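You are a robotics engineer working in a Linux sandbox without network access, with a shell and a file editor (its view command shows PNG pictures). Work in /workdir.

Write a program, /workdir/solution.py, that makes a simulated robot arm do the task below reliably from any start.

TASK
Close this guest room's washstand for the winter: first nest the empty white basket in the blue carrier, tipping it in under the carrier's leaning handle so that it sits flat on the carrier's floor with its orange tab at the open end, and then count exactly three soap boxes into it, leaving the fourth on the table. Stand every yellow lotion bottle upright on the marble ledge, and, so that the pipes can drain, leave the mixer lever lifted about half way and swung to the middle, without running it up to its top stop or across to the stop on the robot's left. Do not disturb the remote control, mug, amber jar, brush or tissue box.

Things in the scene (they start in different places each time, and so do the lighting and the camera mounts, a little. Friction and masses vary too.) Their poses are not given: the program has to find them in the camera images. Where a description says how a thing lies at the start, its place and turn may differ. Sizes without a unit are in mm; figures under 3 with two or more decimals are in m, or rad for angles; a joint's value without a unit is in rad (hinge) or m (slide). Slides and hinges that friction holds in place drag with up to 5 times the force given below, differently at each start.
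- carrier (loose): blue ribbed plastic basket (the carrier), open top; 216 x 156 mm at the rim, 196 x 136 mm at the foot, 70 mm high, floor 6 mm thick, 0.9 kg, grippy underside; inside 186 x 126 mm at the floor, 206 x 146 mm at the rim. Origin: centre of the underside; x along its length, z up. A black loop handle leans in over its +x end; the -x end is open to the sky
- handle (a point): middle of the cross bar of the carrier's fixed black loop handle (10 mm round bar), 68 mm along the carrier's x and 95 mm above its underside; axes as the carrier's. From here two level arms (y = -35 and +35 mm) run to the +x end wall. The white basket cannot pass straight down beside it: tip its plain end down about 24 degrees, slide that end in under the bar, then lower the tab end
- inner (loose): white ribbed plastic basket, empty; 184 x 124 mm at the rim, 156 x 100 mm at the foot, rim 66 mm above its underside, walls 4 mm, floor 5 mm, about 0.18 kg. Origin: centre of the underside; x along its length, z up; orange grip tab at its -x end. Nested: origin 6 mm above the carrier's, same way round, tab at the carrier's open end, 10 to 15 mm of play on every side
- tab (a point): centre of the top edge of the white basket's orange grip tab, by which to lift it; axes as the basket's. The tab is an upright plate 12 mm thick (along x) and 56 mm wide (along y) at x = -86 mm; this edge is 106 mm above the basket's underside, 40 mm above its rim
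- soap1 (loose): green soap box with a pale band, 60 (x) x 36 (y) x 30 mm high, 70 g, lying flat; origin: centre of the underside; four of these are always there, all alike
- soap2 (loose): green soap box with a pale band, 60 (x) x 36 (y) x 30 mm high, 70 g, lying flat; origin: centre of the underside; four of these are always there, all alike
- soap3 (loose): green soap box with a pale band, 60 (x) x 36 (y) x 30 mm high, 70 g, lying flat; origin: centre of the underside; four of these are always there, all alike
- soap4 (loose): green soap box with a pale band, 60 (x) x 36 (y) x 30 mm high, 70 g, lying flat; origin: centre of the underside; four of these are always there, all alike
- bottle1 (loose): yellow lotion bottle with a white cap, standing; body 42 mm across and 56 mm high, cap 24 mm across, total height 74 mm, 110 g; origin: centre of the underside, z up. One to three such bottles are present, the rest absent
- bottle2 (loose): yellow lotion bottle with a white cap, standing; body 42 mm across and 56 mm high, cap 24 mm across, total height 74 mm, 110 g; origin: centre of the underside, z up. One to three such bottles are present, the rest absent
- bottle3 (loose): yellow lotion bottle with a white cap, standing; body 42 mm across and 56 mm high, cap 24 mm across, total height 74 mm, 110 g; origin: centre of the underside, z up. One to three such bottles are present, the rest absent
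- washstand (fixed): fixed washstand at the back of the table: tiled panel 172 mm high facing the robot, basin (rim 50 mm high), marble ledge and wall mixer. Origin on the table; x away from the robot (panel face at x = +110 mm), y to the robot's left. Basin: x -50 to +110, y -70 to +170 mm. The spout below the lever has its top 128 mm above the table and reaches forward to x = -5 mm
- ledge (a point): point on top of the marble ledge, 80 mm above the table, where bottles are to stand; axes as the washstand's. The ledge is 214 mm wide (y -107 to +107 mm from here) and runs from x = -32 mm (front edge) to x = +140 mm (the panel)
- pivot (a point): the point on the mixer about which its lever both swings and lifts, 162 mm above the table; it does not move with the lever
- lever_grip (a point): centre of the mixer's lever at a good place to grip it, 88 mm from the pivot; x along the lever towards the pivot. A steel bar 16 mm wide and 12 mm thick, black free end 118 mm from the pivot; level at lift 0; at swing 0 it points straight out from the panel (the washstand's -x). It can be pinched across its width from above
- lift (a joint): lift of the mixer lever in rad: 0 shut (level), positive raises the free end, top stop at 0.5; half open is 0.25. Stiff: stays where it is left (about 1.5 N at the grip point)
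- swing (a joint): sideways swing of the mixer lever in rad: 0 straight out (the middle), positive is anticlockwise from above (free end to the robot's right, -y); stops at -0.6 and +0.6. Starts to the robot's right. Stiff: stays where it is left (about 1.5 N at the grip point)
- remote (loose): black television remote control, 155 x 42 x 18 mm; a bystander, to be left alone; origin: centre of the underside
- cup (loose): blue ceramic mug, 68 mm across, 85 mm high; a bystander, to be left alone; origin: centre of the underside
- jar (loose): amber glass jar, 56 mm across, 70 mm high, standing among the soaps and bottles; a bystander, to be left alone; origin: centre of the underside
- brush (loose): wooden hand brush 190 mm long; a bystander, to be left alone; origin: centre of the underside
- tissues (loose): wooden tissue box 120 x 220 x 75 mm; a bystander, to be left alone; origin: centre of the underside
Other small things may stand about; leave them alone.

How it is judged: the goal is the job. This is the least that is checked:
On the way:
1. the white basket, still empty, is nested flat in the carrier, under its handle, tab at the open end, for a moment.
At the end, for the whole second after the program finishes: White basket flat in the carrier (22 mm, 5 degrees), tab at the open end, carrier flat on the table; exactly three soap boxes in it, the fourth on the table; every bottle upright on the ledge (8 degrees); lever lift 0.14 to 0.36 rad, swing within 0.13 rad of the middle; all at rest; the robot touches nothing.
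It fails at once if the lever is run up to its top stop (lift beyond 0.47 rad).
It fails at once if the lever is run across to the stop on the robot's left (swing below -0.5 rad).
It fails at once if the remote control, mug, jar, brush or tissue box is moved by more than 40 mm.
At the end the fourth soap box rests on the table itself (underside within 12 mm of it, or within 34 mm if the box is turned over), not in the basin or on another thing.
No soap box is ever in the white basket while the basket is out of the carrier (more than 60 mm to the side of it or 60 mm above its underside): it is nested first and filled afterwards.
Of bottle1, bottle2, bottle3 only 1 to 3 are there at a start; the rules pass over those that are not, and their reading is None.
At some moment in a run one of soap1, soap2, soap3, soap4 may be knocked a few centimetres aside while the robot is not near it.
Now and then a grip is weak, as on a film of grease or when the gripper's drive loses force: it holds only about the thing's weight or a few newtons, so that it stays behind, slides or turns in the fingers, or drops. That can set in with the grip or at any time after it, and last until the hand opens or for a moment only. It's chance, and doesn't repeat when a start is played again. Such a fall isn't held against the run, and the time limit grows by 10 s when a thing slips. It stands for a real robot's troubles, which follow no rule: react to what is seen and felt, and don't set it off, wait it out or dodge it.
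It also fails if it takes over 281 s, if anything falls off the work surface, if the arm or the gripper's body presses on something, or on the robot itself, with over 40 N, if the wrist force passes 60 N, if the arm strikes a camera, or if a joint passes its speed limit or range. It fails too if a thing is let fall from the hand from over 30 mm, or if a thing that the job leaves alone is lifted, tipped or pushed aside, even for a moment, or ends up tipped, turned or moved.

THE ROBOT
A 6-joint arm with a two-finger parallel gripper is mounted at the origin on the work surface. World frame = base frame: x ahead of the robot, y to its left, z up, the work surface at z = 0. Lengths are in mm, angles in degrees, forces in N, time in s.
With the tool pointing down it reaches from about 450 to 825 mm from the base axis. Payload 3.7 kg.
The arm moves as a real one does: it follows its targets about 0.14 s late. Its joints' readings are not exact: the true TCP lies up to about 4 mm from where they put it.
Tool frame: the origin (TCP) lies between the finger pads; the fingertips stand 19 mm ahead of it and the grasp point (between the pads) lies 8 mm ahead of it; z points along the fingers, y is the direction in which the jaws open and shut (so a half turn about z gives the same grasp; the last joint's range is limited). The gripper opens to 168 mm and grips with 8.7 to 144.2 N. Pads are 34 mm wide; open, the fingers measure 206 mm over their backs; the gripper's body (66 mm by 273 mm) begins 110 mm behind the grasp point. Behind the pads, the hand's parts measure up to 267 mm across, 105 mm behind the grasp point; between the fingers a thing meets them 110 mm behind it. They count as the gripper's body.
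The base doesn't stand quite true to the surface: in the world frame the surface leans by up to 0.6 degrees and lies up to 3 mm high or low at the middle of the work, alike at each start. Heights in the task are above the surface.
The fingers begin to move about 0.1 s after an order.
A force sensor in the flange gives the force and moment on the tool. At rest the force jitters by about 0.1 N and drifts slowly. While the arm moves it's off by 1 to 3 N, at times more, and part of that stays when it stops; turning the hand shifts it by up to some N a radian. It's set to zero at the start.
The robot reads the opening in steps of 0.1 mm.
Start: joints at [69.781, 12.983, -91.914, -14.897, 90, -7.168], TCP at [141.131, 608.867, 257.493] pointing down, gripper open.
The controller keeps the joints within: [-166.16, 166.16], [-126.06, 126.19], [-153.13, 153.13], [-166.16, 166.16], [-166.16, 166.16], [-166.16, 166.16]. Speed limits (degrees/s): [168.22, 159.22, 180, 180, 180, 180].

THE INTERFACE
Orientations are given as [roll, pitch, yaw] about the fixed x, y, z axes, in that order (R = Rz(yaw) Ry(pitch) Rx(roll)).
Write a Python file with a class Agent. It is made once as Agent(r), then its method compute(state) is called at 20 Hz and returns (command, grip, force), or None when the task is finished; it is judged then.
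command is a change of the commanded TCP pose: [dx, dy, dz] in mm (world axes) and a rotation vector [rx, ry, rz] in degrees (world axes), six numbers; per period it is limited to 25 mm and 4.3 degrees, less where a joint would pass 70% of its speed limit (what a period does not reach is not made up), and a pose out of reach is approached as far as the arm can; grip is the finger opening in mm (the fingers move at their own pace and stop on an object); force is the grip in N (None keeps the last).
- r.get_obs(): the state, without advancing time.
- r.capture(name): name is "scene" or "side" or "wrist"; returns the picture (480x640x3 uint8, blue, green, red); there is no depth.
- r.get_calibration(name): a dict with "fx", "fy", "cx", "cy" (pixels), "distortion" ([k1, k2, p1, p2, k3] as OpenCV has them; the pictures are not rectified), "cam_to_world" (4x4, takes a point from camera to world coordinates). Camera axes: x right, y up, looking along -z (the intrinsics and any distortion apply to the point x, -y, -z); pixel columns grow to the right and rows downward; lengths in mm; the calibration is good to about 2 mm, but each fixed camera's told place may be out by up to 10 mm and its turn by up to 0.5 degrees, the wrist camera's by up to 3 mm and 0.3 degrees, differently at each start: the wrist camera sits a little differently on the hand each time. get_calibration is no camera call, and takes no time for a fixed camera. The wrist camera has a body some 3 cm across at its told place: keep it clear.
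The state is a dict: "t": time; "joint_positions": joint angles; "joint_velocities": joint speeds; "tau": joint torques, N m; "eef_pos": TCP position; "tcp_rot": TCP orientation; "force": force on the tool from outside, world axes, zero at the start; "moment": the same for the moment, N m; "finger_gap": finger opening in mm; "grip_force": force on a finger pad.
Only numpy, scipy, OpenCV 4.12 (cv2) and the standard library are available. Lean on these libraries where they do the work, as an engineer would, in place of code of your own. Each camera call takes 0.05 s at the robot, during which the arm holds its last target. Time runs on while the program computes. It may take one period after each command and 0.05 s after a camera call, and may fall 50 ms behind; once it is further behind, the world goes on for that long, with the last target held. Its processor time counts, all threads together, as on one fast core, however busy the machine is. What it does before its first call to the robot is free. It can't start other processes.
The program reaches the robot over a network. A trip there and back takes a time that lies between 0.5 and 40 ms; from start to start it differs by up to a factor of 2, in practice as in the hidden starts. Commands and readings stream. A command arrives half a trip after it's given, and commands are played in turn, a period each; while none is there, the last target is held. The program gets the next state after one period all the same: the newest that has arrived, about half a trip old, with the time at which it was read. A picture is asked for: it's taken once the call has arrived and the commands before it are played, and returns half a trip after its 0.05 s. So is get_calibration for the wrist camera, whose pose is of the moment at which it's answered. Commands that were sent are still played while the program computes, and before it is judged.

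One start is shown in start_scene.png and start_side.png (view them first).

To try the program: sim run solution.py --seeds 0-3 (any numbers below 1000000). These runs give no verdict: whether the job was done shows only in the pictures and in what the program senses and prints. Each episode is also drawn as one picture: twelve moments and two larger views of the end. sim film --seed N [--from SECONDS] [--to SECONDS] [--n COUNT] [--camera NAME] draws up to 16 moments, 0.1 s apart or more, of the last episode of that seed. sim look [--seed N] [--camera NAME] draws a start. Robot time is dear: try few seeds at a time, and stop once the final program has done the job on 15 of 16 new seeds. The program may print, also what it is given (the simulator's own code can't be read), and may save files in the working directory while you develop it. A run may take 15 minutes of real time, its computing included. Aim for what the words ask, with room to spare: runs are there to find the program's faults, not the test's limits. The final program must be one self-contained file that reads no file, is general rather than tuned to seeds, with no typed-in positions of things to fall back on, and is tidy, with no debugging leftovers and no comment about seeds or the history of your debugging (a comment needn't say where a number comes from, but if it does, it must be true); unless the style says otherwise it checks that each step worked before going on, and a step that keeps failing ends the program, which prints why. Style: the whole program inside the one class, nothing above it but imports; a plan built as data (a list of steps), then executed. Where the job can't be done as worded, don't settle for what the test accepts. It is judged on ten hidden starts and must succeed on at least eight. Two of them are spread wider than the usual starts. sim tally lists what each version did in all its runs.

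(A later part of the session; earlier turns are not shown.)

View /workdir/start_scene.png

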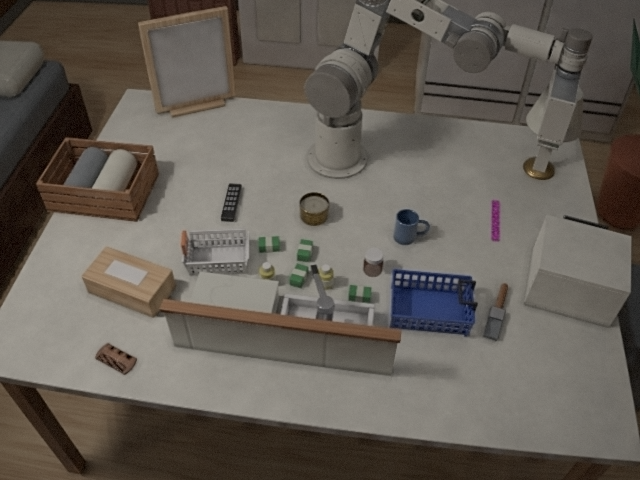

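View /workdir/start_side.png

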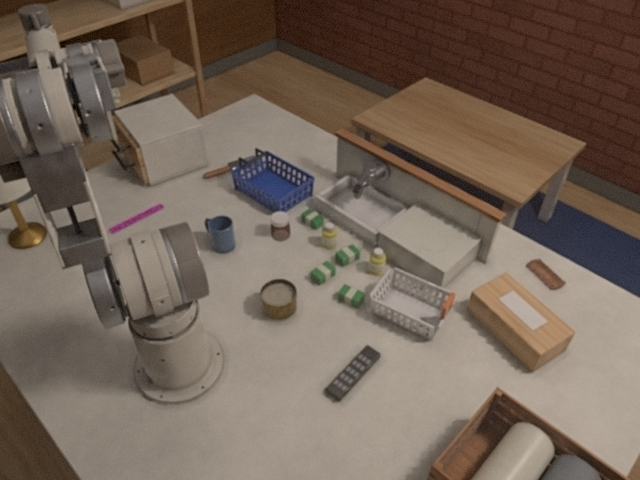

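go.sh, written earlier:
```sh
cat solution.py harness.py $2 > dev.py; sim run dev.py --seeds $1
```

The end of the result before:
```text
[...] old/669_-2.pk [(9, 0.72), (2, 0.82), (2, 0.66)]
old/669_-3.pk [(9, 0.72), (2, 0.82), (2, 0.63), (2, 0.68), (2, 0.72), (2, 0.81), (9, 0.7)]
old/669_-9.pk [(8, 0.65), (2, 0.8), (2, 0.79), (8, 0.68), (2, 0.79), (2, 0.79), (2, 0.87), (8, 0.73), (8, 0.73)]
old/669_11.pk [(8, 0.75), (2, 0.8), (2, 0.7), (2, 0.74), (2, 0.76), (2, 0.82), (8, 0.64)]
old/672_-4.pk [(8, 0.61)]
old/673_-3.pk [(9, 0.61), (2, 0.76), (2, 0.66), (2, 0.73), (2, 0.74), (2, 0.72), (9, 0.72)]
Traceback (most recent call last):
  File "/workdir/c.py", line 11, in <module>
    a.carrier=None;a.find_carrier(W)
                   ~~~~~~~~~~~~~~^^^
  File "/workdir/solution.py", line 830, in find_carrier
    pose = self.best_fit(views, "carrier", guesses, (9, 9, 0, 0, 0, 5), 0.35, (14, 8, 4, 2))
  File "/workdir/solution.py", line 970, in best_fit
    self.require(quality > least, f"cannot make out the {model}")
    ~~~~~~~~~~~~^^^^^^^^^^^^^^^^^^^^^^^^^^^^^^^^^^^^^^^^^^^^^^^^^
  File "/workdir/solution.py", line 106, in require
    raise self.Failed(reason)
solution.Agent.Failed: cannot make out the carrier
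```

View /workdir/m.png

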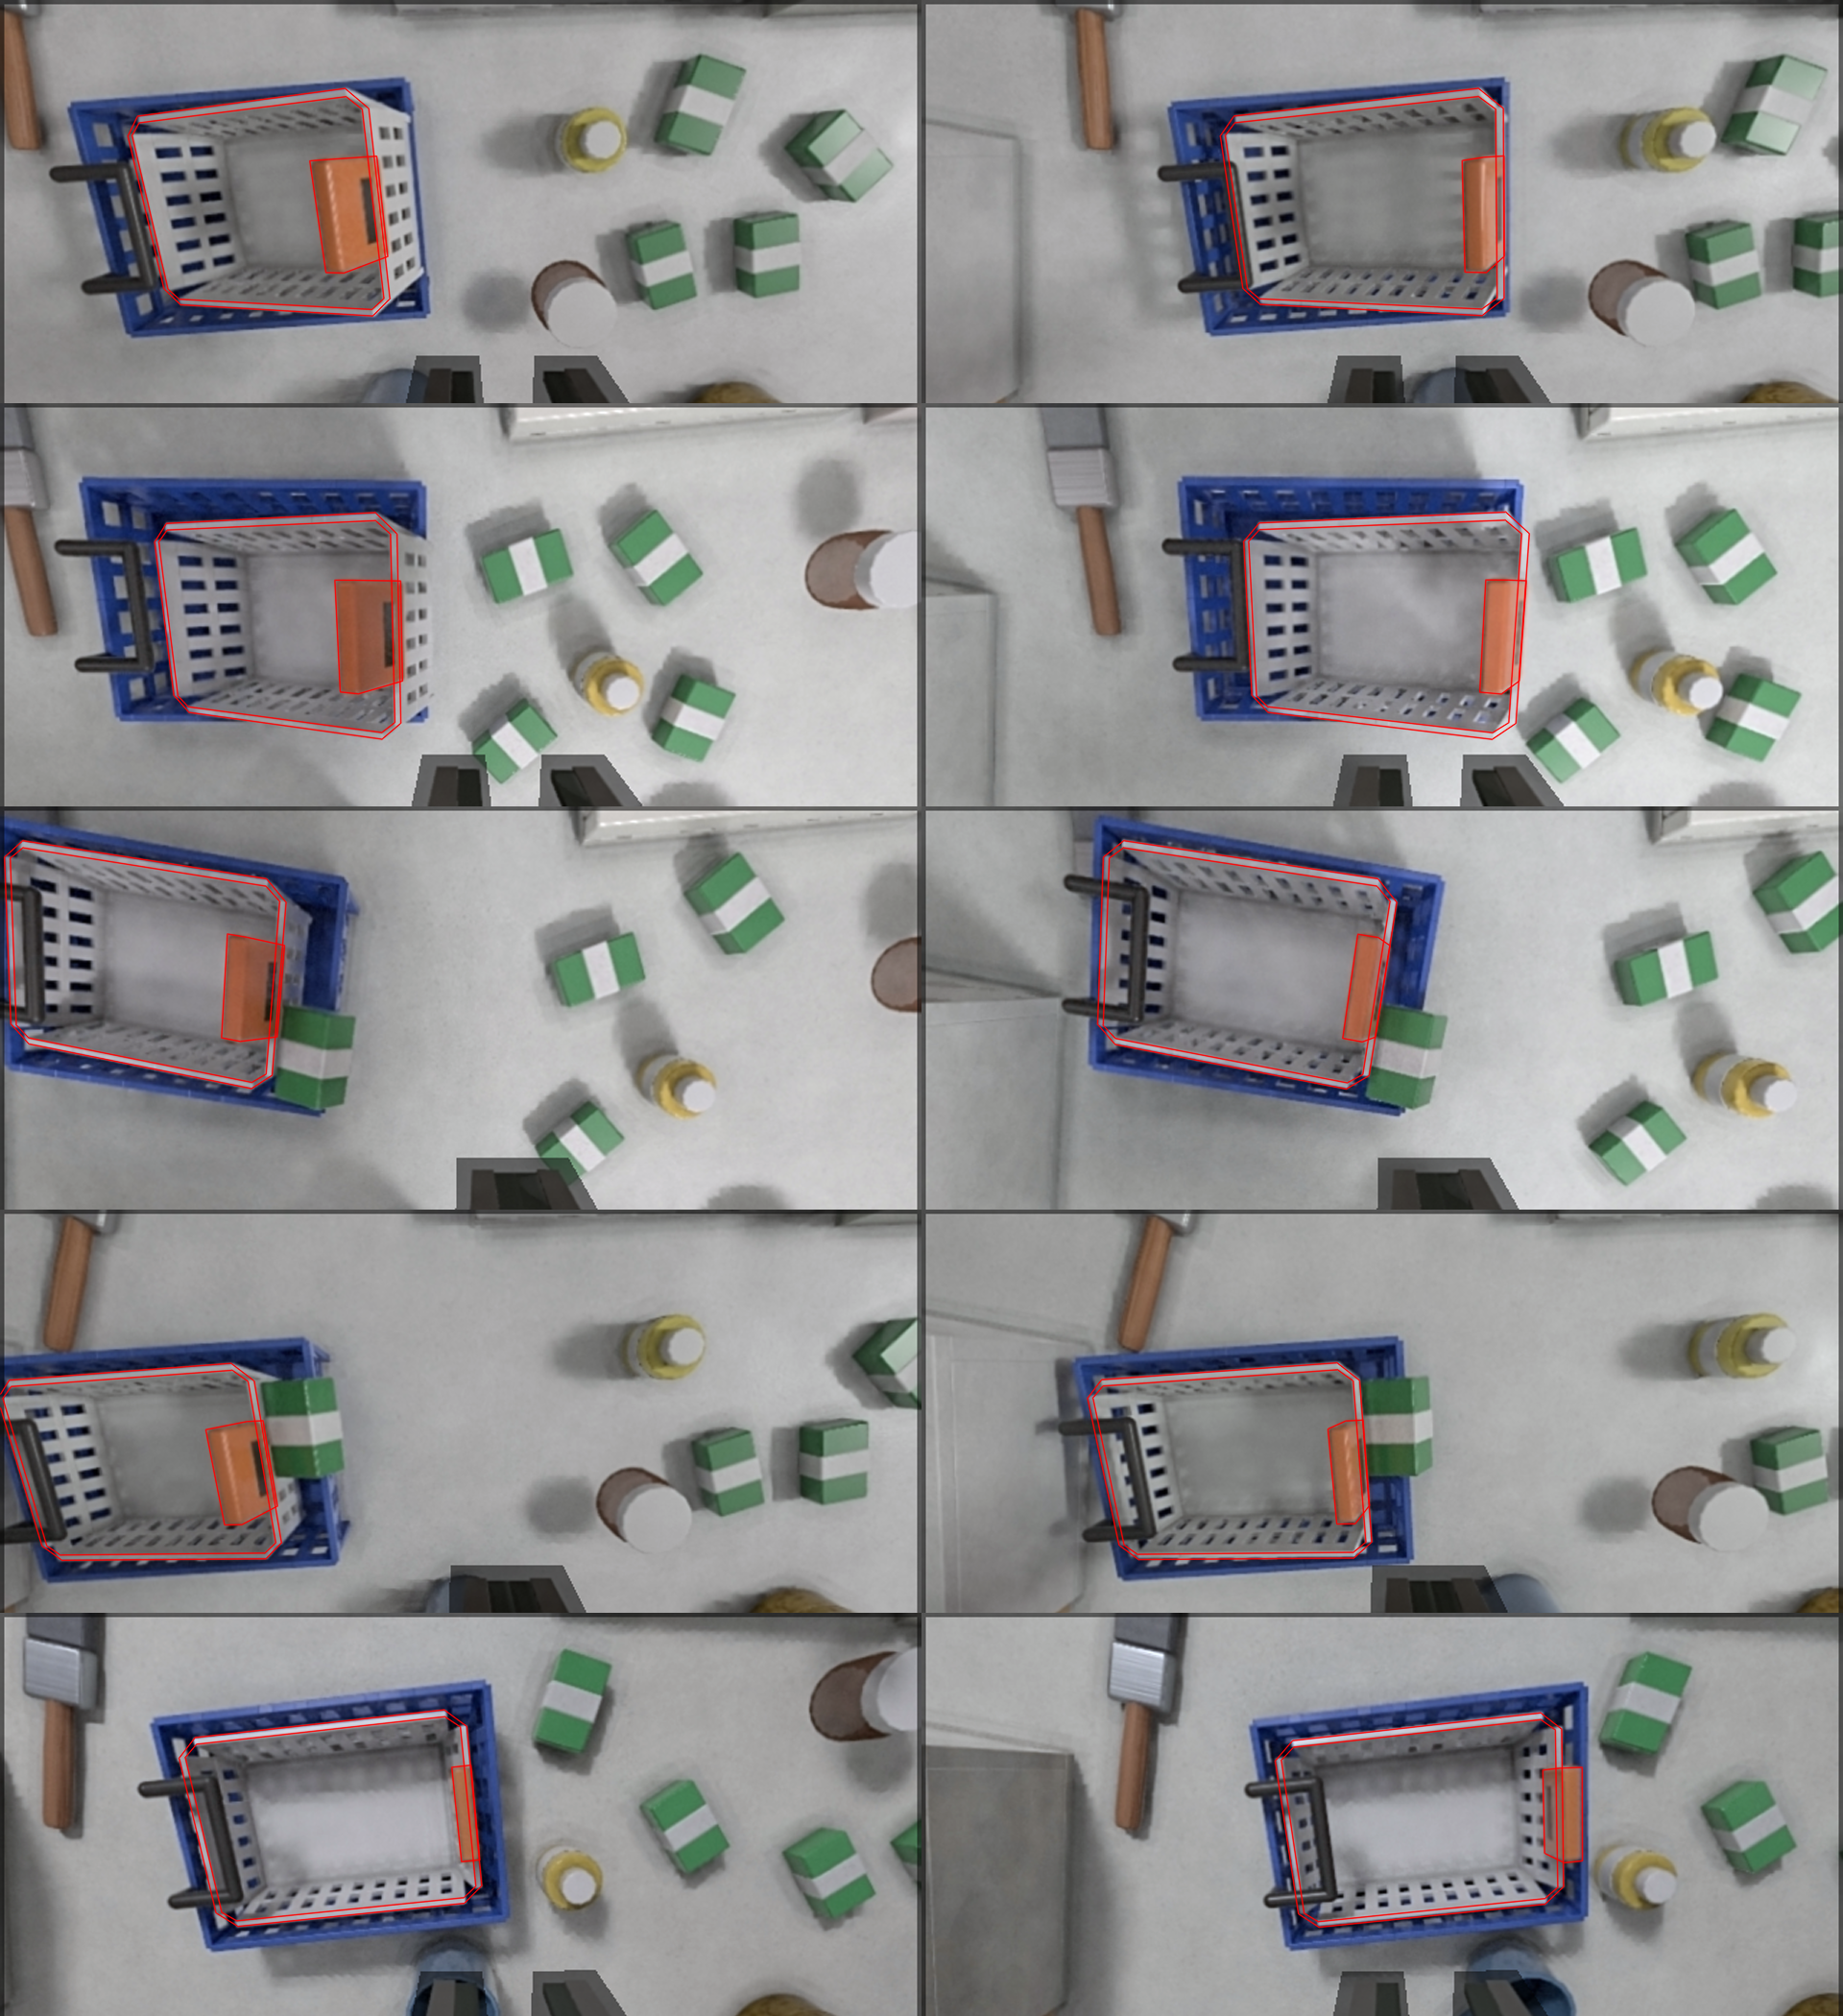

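```bash
cd /workdir && cat -n solution.py | sed -n 1,420p
```

```bash
cd /workdir && cat -n solution.py | sed -n 420,800p
```

```bash
cd /workdir && cat -n solution.py | sed -n 800,1250p; cat c.py harness.py inj2.py go.sh t.py u.py
```

```text
     1	from itertools import product
     2	from types import SimpleNamespace as Record
     3	
     4	import cv2
     5	import numpy as np
     6	from scipy.optimize import least_squares
     7	from scipy.spatial.transform import Rotation
     8	
     9	
    10	class Agent:
    11	    """Nests the basket, counts soaps into it, shelves the bottles and sets the mixer lever.
    12	
    13	    Lengths are in mm and angles in degrees. A pose is (x, y, z, roll, pitch, yaw), a frame is its
    14	    4x4 matrix, and both are relative to the table's surface. The hand's frame has its origin at
    15	    the grasp point, z towards the wrist, x towards the camera and y along the jaws. Whatever takes
    16	    robot time is a generator that yields one command a period.
    17	    """
    18	
    19	    class Failed(Exception):
    20	        """An attempt at a step did not work."""
    21	
    22	    PERIOD = 0.05
    23	    LAST_START = 262  # s; no attempt is begun later than this
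    24	    # The arm: shoulder height, upper arm, forearm, wrist link, wrist to grasp point, side offset.
    25	    SHOULDER, UPPER_ARM, FOREARM, WRIST_LINK, HAND_LENGTH, SIDE = 309.6, 334.6, 325.7, 230.2, 302.4, 78.0
    26	    CRUISE = 220  # height of the grasp point at which the empty hand passes over everything
    27	    # Hand positions from which the wrist camera covers the arm's working area.
    28	    SWEEP = ((450, 400), (480, 240), (690, 170), (530, 90), (520, -70), (690, -200),
    29	             (540, -360), (400, -250), (370, -410))
    30	    # Colour classes: hue, hue half-width, saturation where the class begins, is full and ends.
    31	    COLOURS = {"green": (130, 26, 0.07, 0.22, 2), "yellow": (50, 13, 0.12, 0.32, 2),
    32	               "blue": (227, 14, 0.15, 0.35, 2), "brown": (19, 13, 0.15, 0.40, 2),
    33	               "orange": (17, 12, 0.15, 0.35, 2), "amber": (12, 18, 0.07, 0.18, 0.42)}
    34	    # Plan views of the table: x, y of the first cell, cell size, number of cells.
    35	    MAP_ORIGIN, MAP_CELL, MAP_SIZE = np.array([240.0, -690.0]), 3.0, (240, 460)
    36	    # The washstand's parts in its own frame, as described or as measured in pictures.
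    37	    PIVOT, LEDGE = (50.0, 50.0, 162.0), (-30.0, -192.0, 80.0)
    38	    RAIL_CENTRE, RAIL_SIZE = (120.0, -49.0, 168.0), (28.0, 568.0, 8.0)
    39	    # The ways a soap box can lie: its length, width and height then.
    40	    SOAP_SIZES = ((60, 36, 30), (60, 30, 36), (36, 30, 60))
    41	    MOST = {"soap": 4, "bottle": 3}
    42	    FLOOR_END = 74.0  # half the length of the basket's floor, inside
    43	    NEAREST_BOTTLE = 345  # yellow things nearer to the base are out of the arm's reach, and ignored
    44	    HALF_LIFT = np.degrees(0.25)
    45	
    46	    def __init__(self, r):
    47	        self.r = r
    48	        self.models = self.make_models()
    49	        self.state = r.get_obs()
    50	        self.table = np.eye(4)  # the table's surface in the world frame
    51	        self.sent = self.hand_frame()  # the commanded hand frame, in the world frame
    52	        self.mount = np.linalg.inv(self.sent) @ r.get_calibration("wrist")["cam_to_world"]
    53	        self.mount_error = np.eye(4)
    54	        self.opening, self.grip_force = 168.0, 15.0
    55	        self.trail = []  # while something is held: the hand's poses since it was taken
    56	        self.lost_at = None  # where a thing has just left the hand other than as planned
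    57	        self.stand = self.lever = self.carrier = self.basket = self.jar = None
    58	        self.in_front = self.on_ledge = self.clutter = None  # maps of the table
    59	        self.things = {"soap": [], "bottle": []}
    60	        self.bottles_expected, self.basket_handled, self.nest_in_doubt = 1, False, False
    61	        self.blocked = []  # grip poses on the way to which the hand met something
    62	        self.script = self.execute(self.make_plan())
    63	
    64	    def compute(self, state):
    65	        self.state = state
    66	        command = next(self.script, None)
    67	        return None if command is None else (command, self.opening, self.grip_force)
    68	
    69	    # ------------------------------------------------------------------ the plan
    70	
    71	    def make_plan(self):
    72	        """Each step is an action, a check of what the camera last saw, and a number of tries. The
    73	        job is gone through twice; the second time only what a new survey finds wanting is redone."""
    74	        def step(name, action, done, tries):
    75	            return Record(name=name, action=action, done=done, tries=tries)
    76	
    77	        job = [step("nest the basket", self.nest_basket, self.is_nested, 6),
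    78	               *[step(f"count soap {n} into the basket", self.add_soap,
    79	                      lambda n=n: len(self.soaps_inside()) >= n, 7) for n in (1, 2, 3)],
    80	               step("leave the fourth soap on the table", self.lower_spare_soap, self.spare_is_on_table, 3),
    81	               step("stand the bottles on the ledge", self.shelve_bottle, self.bottles_are_shelved, 9),
    82	               step("set the lever", self.set_lever, self.lever_is_set, 5)]
    83	        return [step("survey the table", self.survey, None, 2), *job,
    84	                step("look the work over", self.survey, None, 2), *job]
    85	
    86	    def execute(self, plan):
    87	        for step in plan:
    88	            finished, tries = step.done is not None and step.done(), 0
    89	            while not finished:
    90	                if tries == step.tries or self.state["t"] > self.LAST_START:
    91	                    why = f"{tries} tries were not enough" if tries == step.tries else "time is up"
    92	                    self.say(f"stopping: cannot {step.name}, {why}")
    93	                    return
    94	                tries += 1
    95	                try:
    96	                    yield from step.action()
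    97	                    finished = step.done is None or step.done()
    98	                    self.say(f"{step.name}: {'done' if finished else 'more to do'}")
    99	                except self.Failed as reason:
   100	                    self.say(f"{step.name}: {reason}")
   101	                    yield from self.withdraw()
   102	        self.say("the job is done")
   103	
   104	    def require(self, condition, reason):
   105	        if not condition:
   106	            raise self.Failed(reason)
   107	
   108	    def say(self, text):
   109	        print(f"{self.state['t']:6.1f} s  {text}")
   110	
   111	    # ------------------------------------------------------------------ checks
   112	
   113	    def is_nested(self):
   114	        x, y, z, roll, pitch, yaw = self.relative(self.carrier, self.basket)
   115	        return np.hypot(x, y) < 19 and abs(z - 6) < 5 and np.hypot(roll, pitch) < 4 and abs(yaw) < 12
   116	
   117	    def is_in_basket(self, thing):
   118	        return np.all(np.abs(self.locate(self.basket, thing)[:2]) < (80, 52)) and self.underside(thing) < 62
   119	
   120	    def soaps_inside(self):
   121	        return [soap for soap in self.things["soap"] if self.is_in_basket(soap)]
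   122	
   123	    def soaps_outside(self):
   124	        return [soap for soap in self.things["soap"] if not self.is_in_basket(soap)]
   125	
   126	    def spare_is_on_table(self):
   127	        outside = self.soaps_outside()
   128	        return len(outside) == 1 and self.is_on_table(outside[0])
   129	
   130	    def is_on_table(self, thing):
   131	        x, y = self.locate(self.stand, thing)[:2]
   132	        return self.underside(thing) < 10 and not (-50 < x < 110 and -70 < y < 170)
   133	
   134	    def is_shelved(self, bottle):
   135	        x, y = self.locate(self.stand, bottle)[:2] - self.LEDGE[:2]
   136	        return bottle.pose[4] == 0 and -14 < x < 130 and abs(y) < 90 and abs(self.underside(bottle) - 80) < 12
   137	
   138	    def bottles_left(self):
   139	        return [bottle for bottle in self.things["bottle"] if not self.is_shelved(bottle)]
   140	
   141	    def bottles_are_shelved(self):
   142	        return not self.bottles_left() and len(self.things["bottle"]) >= self.bottles_expected
   143	
   144	    def lever_is_set(self):
   145	        return abs(self.lever[4] - self.HALF_LIFT) < 3.5 and abs(self.lever[5] - self.stand[5]) < 4
   146	
   147	    @staticmethod
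   148	    def underside(thing):
   149	        return thing.pose[2] - thing.height / 2
   150	
   151	    # ------------------------------------------------------------------ looking
   152	
   153	    def survey(self):
   154	        """Sweeps the wrist camera over the table and finds everything anew."""
   155	        first = self.clutter is None
   156	        self.opening = 168.0
   157	        stops, views = self.SWEEP[::1 if self.target()[1] > 0 else -1], []
   158	        yield from self.rise(300 if first else self.CRUISE)
   159	        for x, y in stops:
   160	            yield from self.glide((x, y, 320, 0, 0, 0))
   161	            views.append((yield from self.photograph()))
   162	        if first:
   163	            self.calibrate_mount(views)
   164	            self.level_table(self.prepare(views))
   165	            self.find_washstand(self.prepare(views))
   166	            self.find_jar(views)
   167	        else:
   168	            self.prepare(views)
   169	        self.find_carrier(views)
   170	        self.find_basket(views)
   171	        self.update_things(views)
   172	        if first:
   173	            self.map_clutter(views)
   174	            try:
   175	                self.find_lever(views, 0.55)
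   176	            except self.Failed:
   177	                yield from self.inspect_lever()
   178	
   179	    def look(self, centre, height=CRUISE, spread=45):
   180	        """Takes a stereo pair of a spot and brings the soaps and bottles around it up to date."""
   181	        x, y, views = centre[0] - 70, centre[1] - 20, []
   182	        x = np.clip(x, np.sqrt(max(390 ** 2 - y ** 2, 200 ** 2)), np.sqrt(max(760 ** 2 - y ** 2, 300 ** 2)))
   183	        yield from self.rise(self.CRUISE - 20)
   184	        for side in (-1, 1) if self.target()[1] < y else (1, -1):
   185	            yield from self.glide((x, y + side * spread, height, 0, 0, 0))
   186	            views.append((yield from self.photograph()))
   187	        self.update_things(self.prepare(views), centre)
   188	        return views
   189	
   190	    def update_things(self, views, centre=None):
   191	        """Replaces the soaps and bottles known around `centre` (or anywhere) by those now seen. Soaps
   192	        in the basket hide each other, so they are remembered, and read only from straight above."""
   193	        def apart(one, other):
   194	            return np.linalg.norm(one.pose[:2] - other.pose[:2])
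   195	
   196	        for kind, known in self.things.items():
   197	            found = self.find_things(views, kind)
   198	            remembered = [old for old in known if self.is_in_basket(old)]
   199	            outside = [new for new in found if not self.is_in_basket(new)
   200	                       and (new.quality > 0.55 or np.linalg.norm(new.pose[:2] - self.basket[:2]) > 120)]
   201	            unseen = [old for old in known
   202	                      if centre is not None and not self.is_in_basket(old)
   203	                      and not (self.is_near(old, centre) and self.showing(views, old.pose[:3] + (0, 0, 24)))
   204	                      and not any(self.overlaps(kind, old.pose[:3], old.pose[5], new) for new in outside)]
   205	            unseen.sort(key=lambda old: -min([apart(old, new) for new in outside], default=0))
   206	            outside += unseen[:max(0, self.MOST[kind] - len(remembered) - len(outside))]
   207	            inside = [new for new in found if self.is_in_basket(new)
   208	                      and (self.is_near(new, centre) if centre is not None else not remembered)]
   209	            inside = inside[:max(len(remembered), self.MOST[kind] - len(outside))]
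   210	            for new in inside:
   211	                remembered = sorted(remembered, key=lambda old: apart(old, new))[1:]
   212	            self.things[kind] = outside + inside + remembered
   213	
   214	    @staticmethod
   215	    def is_near(thing, centre):
   216	        return np.all(np.abs(thing.pose[:2] - centre[:2]) < (75, 120))
   217	
   218	    def photograph(self):
   219	        yield from self.settle(trim=False)
   220	        image = self.r.capture("wrist")
   221	        return self.make_view(image, self.r.get_calibration("wrist"), self.state["finger_gap"])
   222	
   223	    # ------------------------------------------------------------------ the basket
   224	
   225	    def nest_basket(self):
   226	        """Carries the basket by its tab, tips its plain end in under the handle and lays it flat."""
   227	        self.opening = 30.0
   228	        yield from self.inspect_basket()
   229	        if self.is_nested():
   230	            return
   231	        grip = min((self.frame(-86, 0, 83, yaw=turn) for turn in (-90, 90)),
   232	                   key=lambda g: abs(self.wrap(self.pose_of(self.frame(*self.basket) @ g)[5])))
   233	
   234	        def hand(nose, height, tip):
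   235	            """The hand's pose with the basket tipped, its rim's plain end at x = `nose` in the
   236	            carrier, and the lowest edge of its foot at `height`."""
   237	            foot = nose - 14 * np.cos(np.radians(tip)) - 66 * np.sin(np.radians(tip))
   238	            basket = self.frame(foot, 0, height, pitch=tip) @ self.frame(-78)
   239	            return self.pose_of(self.frame(*self.carrier) @ basket @ grip)
   240	
   241	        way_in = [hand(54, 25, 27), hand(72, 20, 27), hand(88, 17, 22), hand(92, 16, 10), hand(92, 14, 0)]
   242	        x, y, z = self.apply(self.frame(*self.relative(self.carrier, self.basket)), (92, 0, 66))
   243	        under_handle = 60 < x < 110 and abs(y) < 40 and z < 92
   244	        start = self.frame(*self.basket) @ grip
   245	        room = self.room(start, self.hand_points(30), self.obstacles(self.basket))
   246	        self.require(room > -15, "the tab cannot be reached")
   247	        self.basket_handled = True
   248	        yield from self.pick(self.pose_of(start), 30, 12, 60, room)
   249	        try:
   250	            if under_handle:
   251	                way_in = way_in[3:] if self.relative(self.carrier, self.basket)[4] < 14 else way_in[2:]
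   252	            else:
   253	                load = self.apply(np.linalg.inv(grip), self.grid(range(-90, 91, 20), range(-60, 61, 20), [0]))
   254	                yield from self.carry(hand(54, 112, 0), load, self.basket)
   255	                yield from self.glide(hand(54, 80, 27), speed=200)
   256	                yield from self.settle()
   257	            touched = yield from self.follow(way_in, 50, 9)
   258	            self.require(touched is None or np.linalg.norm((touched - way_in[-1])[:3]) < 15,
   259	                         "the basket caught on the carrier")
   260	            if touched is None:
   261	                yield from self.follow([hand(92, -4, 0)], 15, 3)
   262	        finally:
   263	            self.basket = self.pose_of(self.frame(*self.target()) @ np.linalg.inv(grip))
   264	        yield from self.release(28)
   265	        yield from self.inspect_nest()
   266	
   267	    def inspect_basket(self):
   268	        """A close look at the basket; if it is not where it was last known, the table is surveyed."""
   269	        try:
   270	            self.find_basket((yield from self.look(self.apply(self.frame(*self.basket), (-40, 0, 0)), 240, 55)))
   271	        except self.Failed:
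   272	            yield from self.survey()
   273	            self.find_basket((yield from self.look(self.apply(self.frame(*self.basket), (-40, 0, 0)), 240, 55)))
   274	
   275	    def inspect_nest(self):
   276	        views = yield from self.look(self.apply(self.frame(*self.carrier), (-25, 0, 0)), 240, 55)
   277	        self.find_carrier(views)
   278	        self.find_basket(views)
   279	        self.nest_in_doubt = False
   280	
   281	    # ------------------------------------------------------------------ soaps and bottles
   282	
   283	    def add_soap(self):
   284	        """Puts one more soap in the basket. The first two are laid crosswise and pushed to the far
   285	        end, which leaves the fingers room to lay the third flat, lengthwise, at the tab end."""
   286	        if self.nest_in_doubt:
   287	            before = len(self.soaps_inside())
   288	            yield from self.inspect_nest()
   289	            if (yield from self.pack_soaps()):
   290	                yield from self.inspect_nest()
   291	            if len(self.soaps_inside()) > before:
   292	                return
   293	        if len(self.things["soap"]) < 4:
   294	            yield from self.survey()
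   295	        self.require(len(self.soaps_outside()) > 1, "only one soap is to be seen outside the basket")
   296	        if self.bottles_left() and all(self.best_grip(soap).room < 1 for soap in self.soaps_outside()):
   297	            yield from self.shelve_bottle()
   298	            return
   299	        soap, grip = yield from self.choose(self.soaps_outside)
   300	        if not grip.direct:
   301	            yield from self.move_aside(soap, grip)
   302	            return
   303	        place = self.place_in_basket(soap, grip)
   304	        yield from self.transfer(soap, grip, place)
   305	        soap.pose = self.pose_of(place)
   306	        self.things["soap"].append(soap)
   307	        yield from self.pack_soaps()
   308	        yield from self.inspect_nest()
   309	
   310	    def soap_corners(self):
   311	        """The corners of each soap in the basket, in the basket's frame."""
   312	        to_basket = np.linalg.inv(self.frame(*self.basket))
   313	        return [self.apply(to_basket @ self.frame(*soap.pose), self.box(soap.size)) for soap in self.soaps_inside()]
   314	
   315	    def place_in_basket(self, soap, grip):
   316	        """Where the soap is to lie: in its turn, else anywhere on the floor, else on the others."""
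   317	        basket, others = self.frame(*self.basket), self.soap_corners()
   318	        edge = min([self.FLOOR_END] + [corners[:, 0].min() for corners in others])
   319	        z, half = 5 + soap.height / 2, soap.size[1] / 2
   320	        crosswise = min(5, edge - half - 28)
   321	        options = [(crosswise, 0, z, 90)] if len(others) < 2 and crosswise > -14 else []
   322	        options.append(((edge - self.FLOOR_END) / 2, 0, z, 0))
   323	        spots = list(product(range(-45, 46, 5), (0, -8, 8, -20, 20), (0, 90)))
   324	        options += [(x, y, z, yaw) for x, y, yaw in spots]
   325	        for corners in sorted(others, key=lambda c: c[:, 2].max()):
   326	            middle = corners.mean(axis=0)
   327	            options += [(x, y, z + corners[:, 2].max() - 3, yaw) for x, y, yaw in
   328	                        sorted(spots, key=lambda s: np.linalg.norm(middle[:2] - s[:2]))[:12]]
   329	        obstacles = self.obstacles(soap)
   330	        points = np.vstack([self.outline(soap), self.apply(grip.held, self.hand_points(2 * half + 8))])
   331	        for x, y, z, yaw in options:
   332	            place = basket @ self.frame(x, y, z, yaw=yaw)
   333	            if self.clearance(self.apply(place, points), obstacles, clutter=False) > 1.5:
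   334	                places = [place @ self.frame(yaw=turn) for turn in (0, 180)]
   335	                return min(places, key=lambda p: self.turning(grip.pose, self.pose_of(p @ grip.held)))
   336	        raise self.Failed("no room in the basket")
   337	
   338	    def pack_soaps(self):
   339	        """While more are to come, pushes the soaps in the basket towards the handle with the shut
   340	        fingers. Returns whether it did."""
   341	        others, soaps = self.soap_corners(), self.soaps_inside()
   342	        if len(soaps) not in (1, 2):
   343	            return False
   344	        last = np.argmin([corners[:, 0].min() for corners in others])
   345	        edge, top = others[last][:, 0].min(), soaps[last].height + 5
   346	        goal = self.FLOOR_END - sum(s.size[int(np.ptp(c[:, 0]) < np.ptp(c[:, 1]))] for s, c in zip(soaps, others))
   347	        if edge < -30 or edge > goal - 8:
   348	            return False
   349	        basket, y = self.frame(*self.basket), np.clip(others[last][:, 1].mean(), -18, 18)
   350	        yaw = self.target()[5] + self.wrap(self.basket[5] - 90 - self.target()[5], 180)
   351	
   352	        def hand(front, tips):
   353	            return (*self.apply(basket, (front - 19, y, tips + 11)), 0, 0, yaw)
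   354	
   355	        clear = hand(edge - 5, top + 9)
   356	        yield from self.rise(clear[2])
   357	        self.opening = 1.0
   358	        if self.target()[2] > 100:
   359	            yield from self.glide((*clear[:2], self.target()[2], *clear[3:]))
   360	        yield from self.glide(clear, speed=120, limit=10)
   361	        yield from self.settle()
   362	        if (yield from self.follow([hand(edge - 5, top - 5)], 20, 4)) is None:
   363	            yield from self.follow([hand(edge - 5, 15), hand(goal, 15)], 45, 7)
   364	            front = self.relative(self.basket, self.target())[0] + 19
   365	            soaps[last].pose[:3] += basket[:3, 0] * max(0, front - edge)
   366	            yield from self.glide(hand(front - 4, 18), speed=100)
   367	        return True
   368	
   369	    def lower_spare_soap(self):
   370	        """Makes sure that just one soap is outside the basket, and that it lies on the table itself."""
   371	        if not self.soaps_outside():
   372	            yield from self.survey()
   373	        if len(self.soaps_outside()) > 1:
   374	            for soap in self.soaps_outside():
   375	                yield from self.look(soap.pose)
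   376	        if len(self.soaps_outside()) > 1:
   377	            self.things["soap"] = self.soaps_outside() + self.soaps_inside()[:4 - len(self.soaps_outside())]
   378	            self.nest_in_doubt = True
   379	            yield from self.add_soap()
   380	        elif not self.spare_is_on_table():
   381	            yield from self.move_aside(*(yield from self.choose(self.soaps_outside)))
   382	
   383	    def shelve_bottle(self):
   384	        if len(self.things["bottle"]) < self.bottles_expected:
   385	            yield from self.survey()
   386	        if self.bottles_are_shelved():
   387	            return
   388	        bottle, grip = yield from self.choose(self.bottles_left)
   389	        self.bottles_expected = max(self.bottles_expected, len(self.things["bottle"]) - len(self.bottles_left()) + 1)
   390	        place = self.place_on_ledge(bottle, grip) if grip.direct else None
   391	        if place is None:
   392	            yield from self.move_aside(bottle, grip)
   393	            return
   394	        yield from self.transfer(bottle, grip, place)
   395	        yield from self.look(self.apply(self.frame(*self.stand), self.LEDGE), 270)
   396	
   397	    def place_on_ledge(self, bottle, grip):
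   398	        """A free place near the ledge's marked point, with the bottle upright."""
   399	        obstacles, ledge = self.obstacles(bottle), self.frame(*self.stand) @ self.frame(*self.LEDGE)
   400	        hand = self.hand_points(grip.opening)
   401	        taken = [b.pose[:2] for b in self.things["bottle"] if b is not bottle]
   402	        for x, y in product((12, 45, 80), (-62, 0, 62, -31, 31)):
   403	            places = [ledge @ self.frame(x, y, 28, yaw=yaw) for yaw in range(0, 360, 15)]
   404	            if any(np.linalg.norm(places[0][:2, 3] - other) < 54 for other in taken):
   405	                continue
   406	            scores = [min(self.room(place @ grip.held, hand, obstacles), 15)
   407	                      - self.turning(grip.pose, self.pose_of(place @ grip.held)) / 60 for place in places]
   408	            if max(scores) > 5:
   409	                return places[np.argmax(scores)]
   410	        return None
   411	
   412	    def choose(self, candidates):
   413	        """Looks closely at the candidate that is easiest to take; returns it with its best grip."""
   414	        def easiest(things):
   415	            options = [(thing, self.best_grip(thing)) for thing in things]
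   416	            return max(options, key=lambda o: o[1].score + 20 * (o[1].room > 3 and not self.is_on_table(o[0])))
   417	
   418	        self.require(candidates(), "it is nowhere to be seen")
   419	        centre = easiest(candidates())[0].pose
   420	        self.opening = 56.0
```

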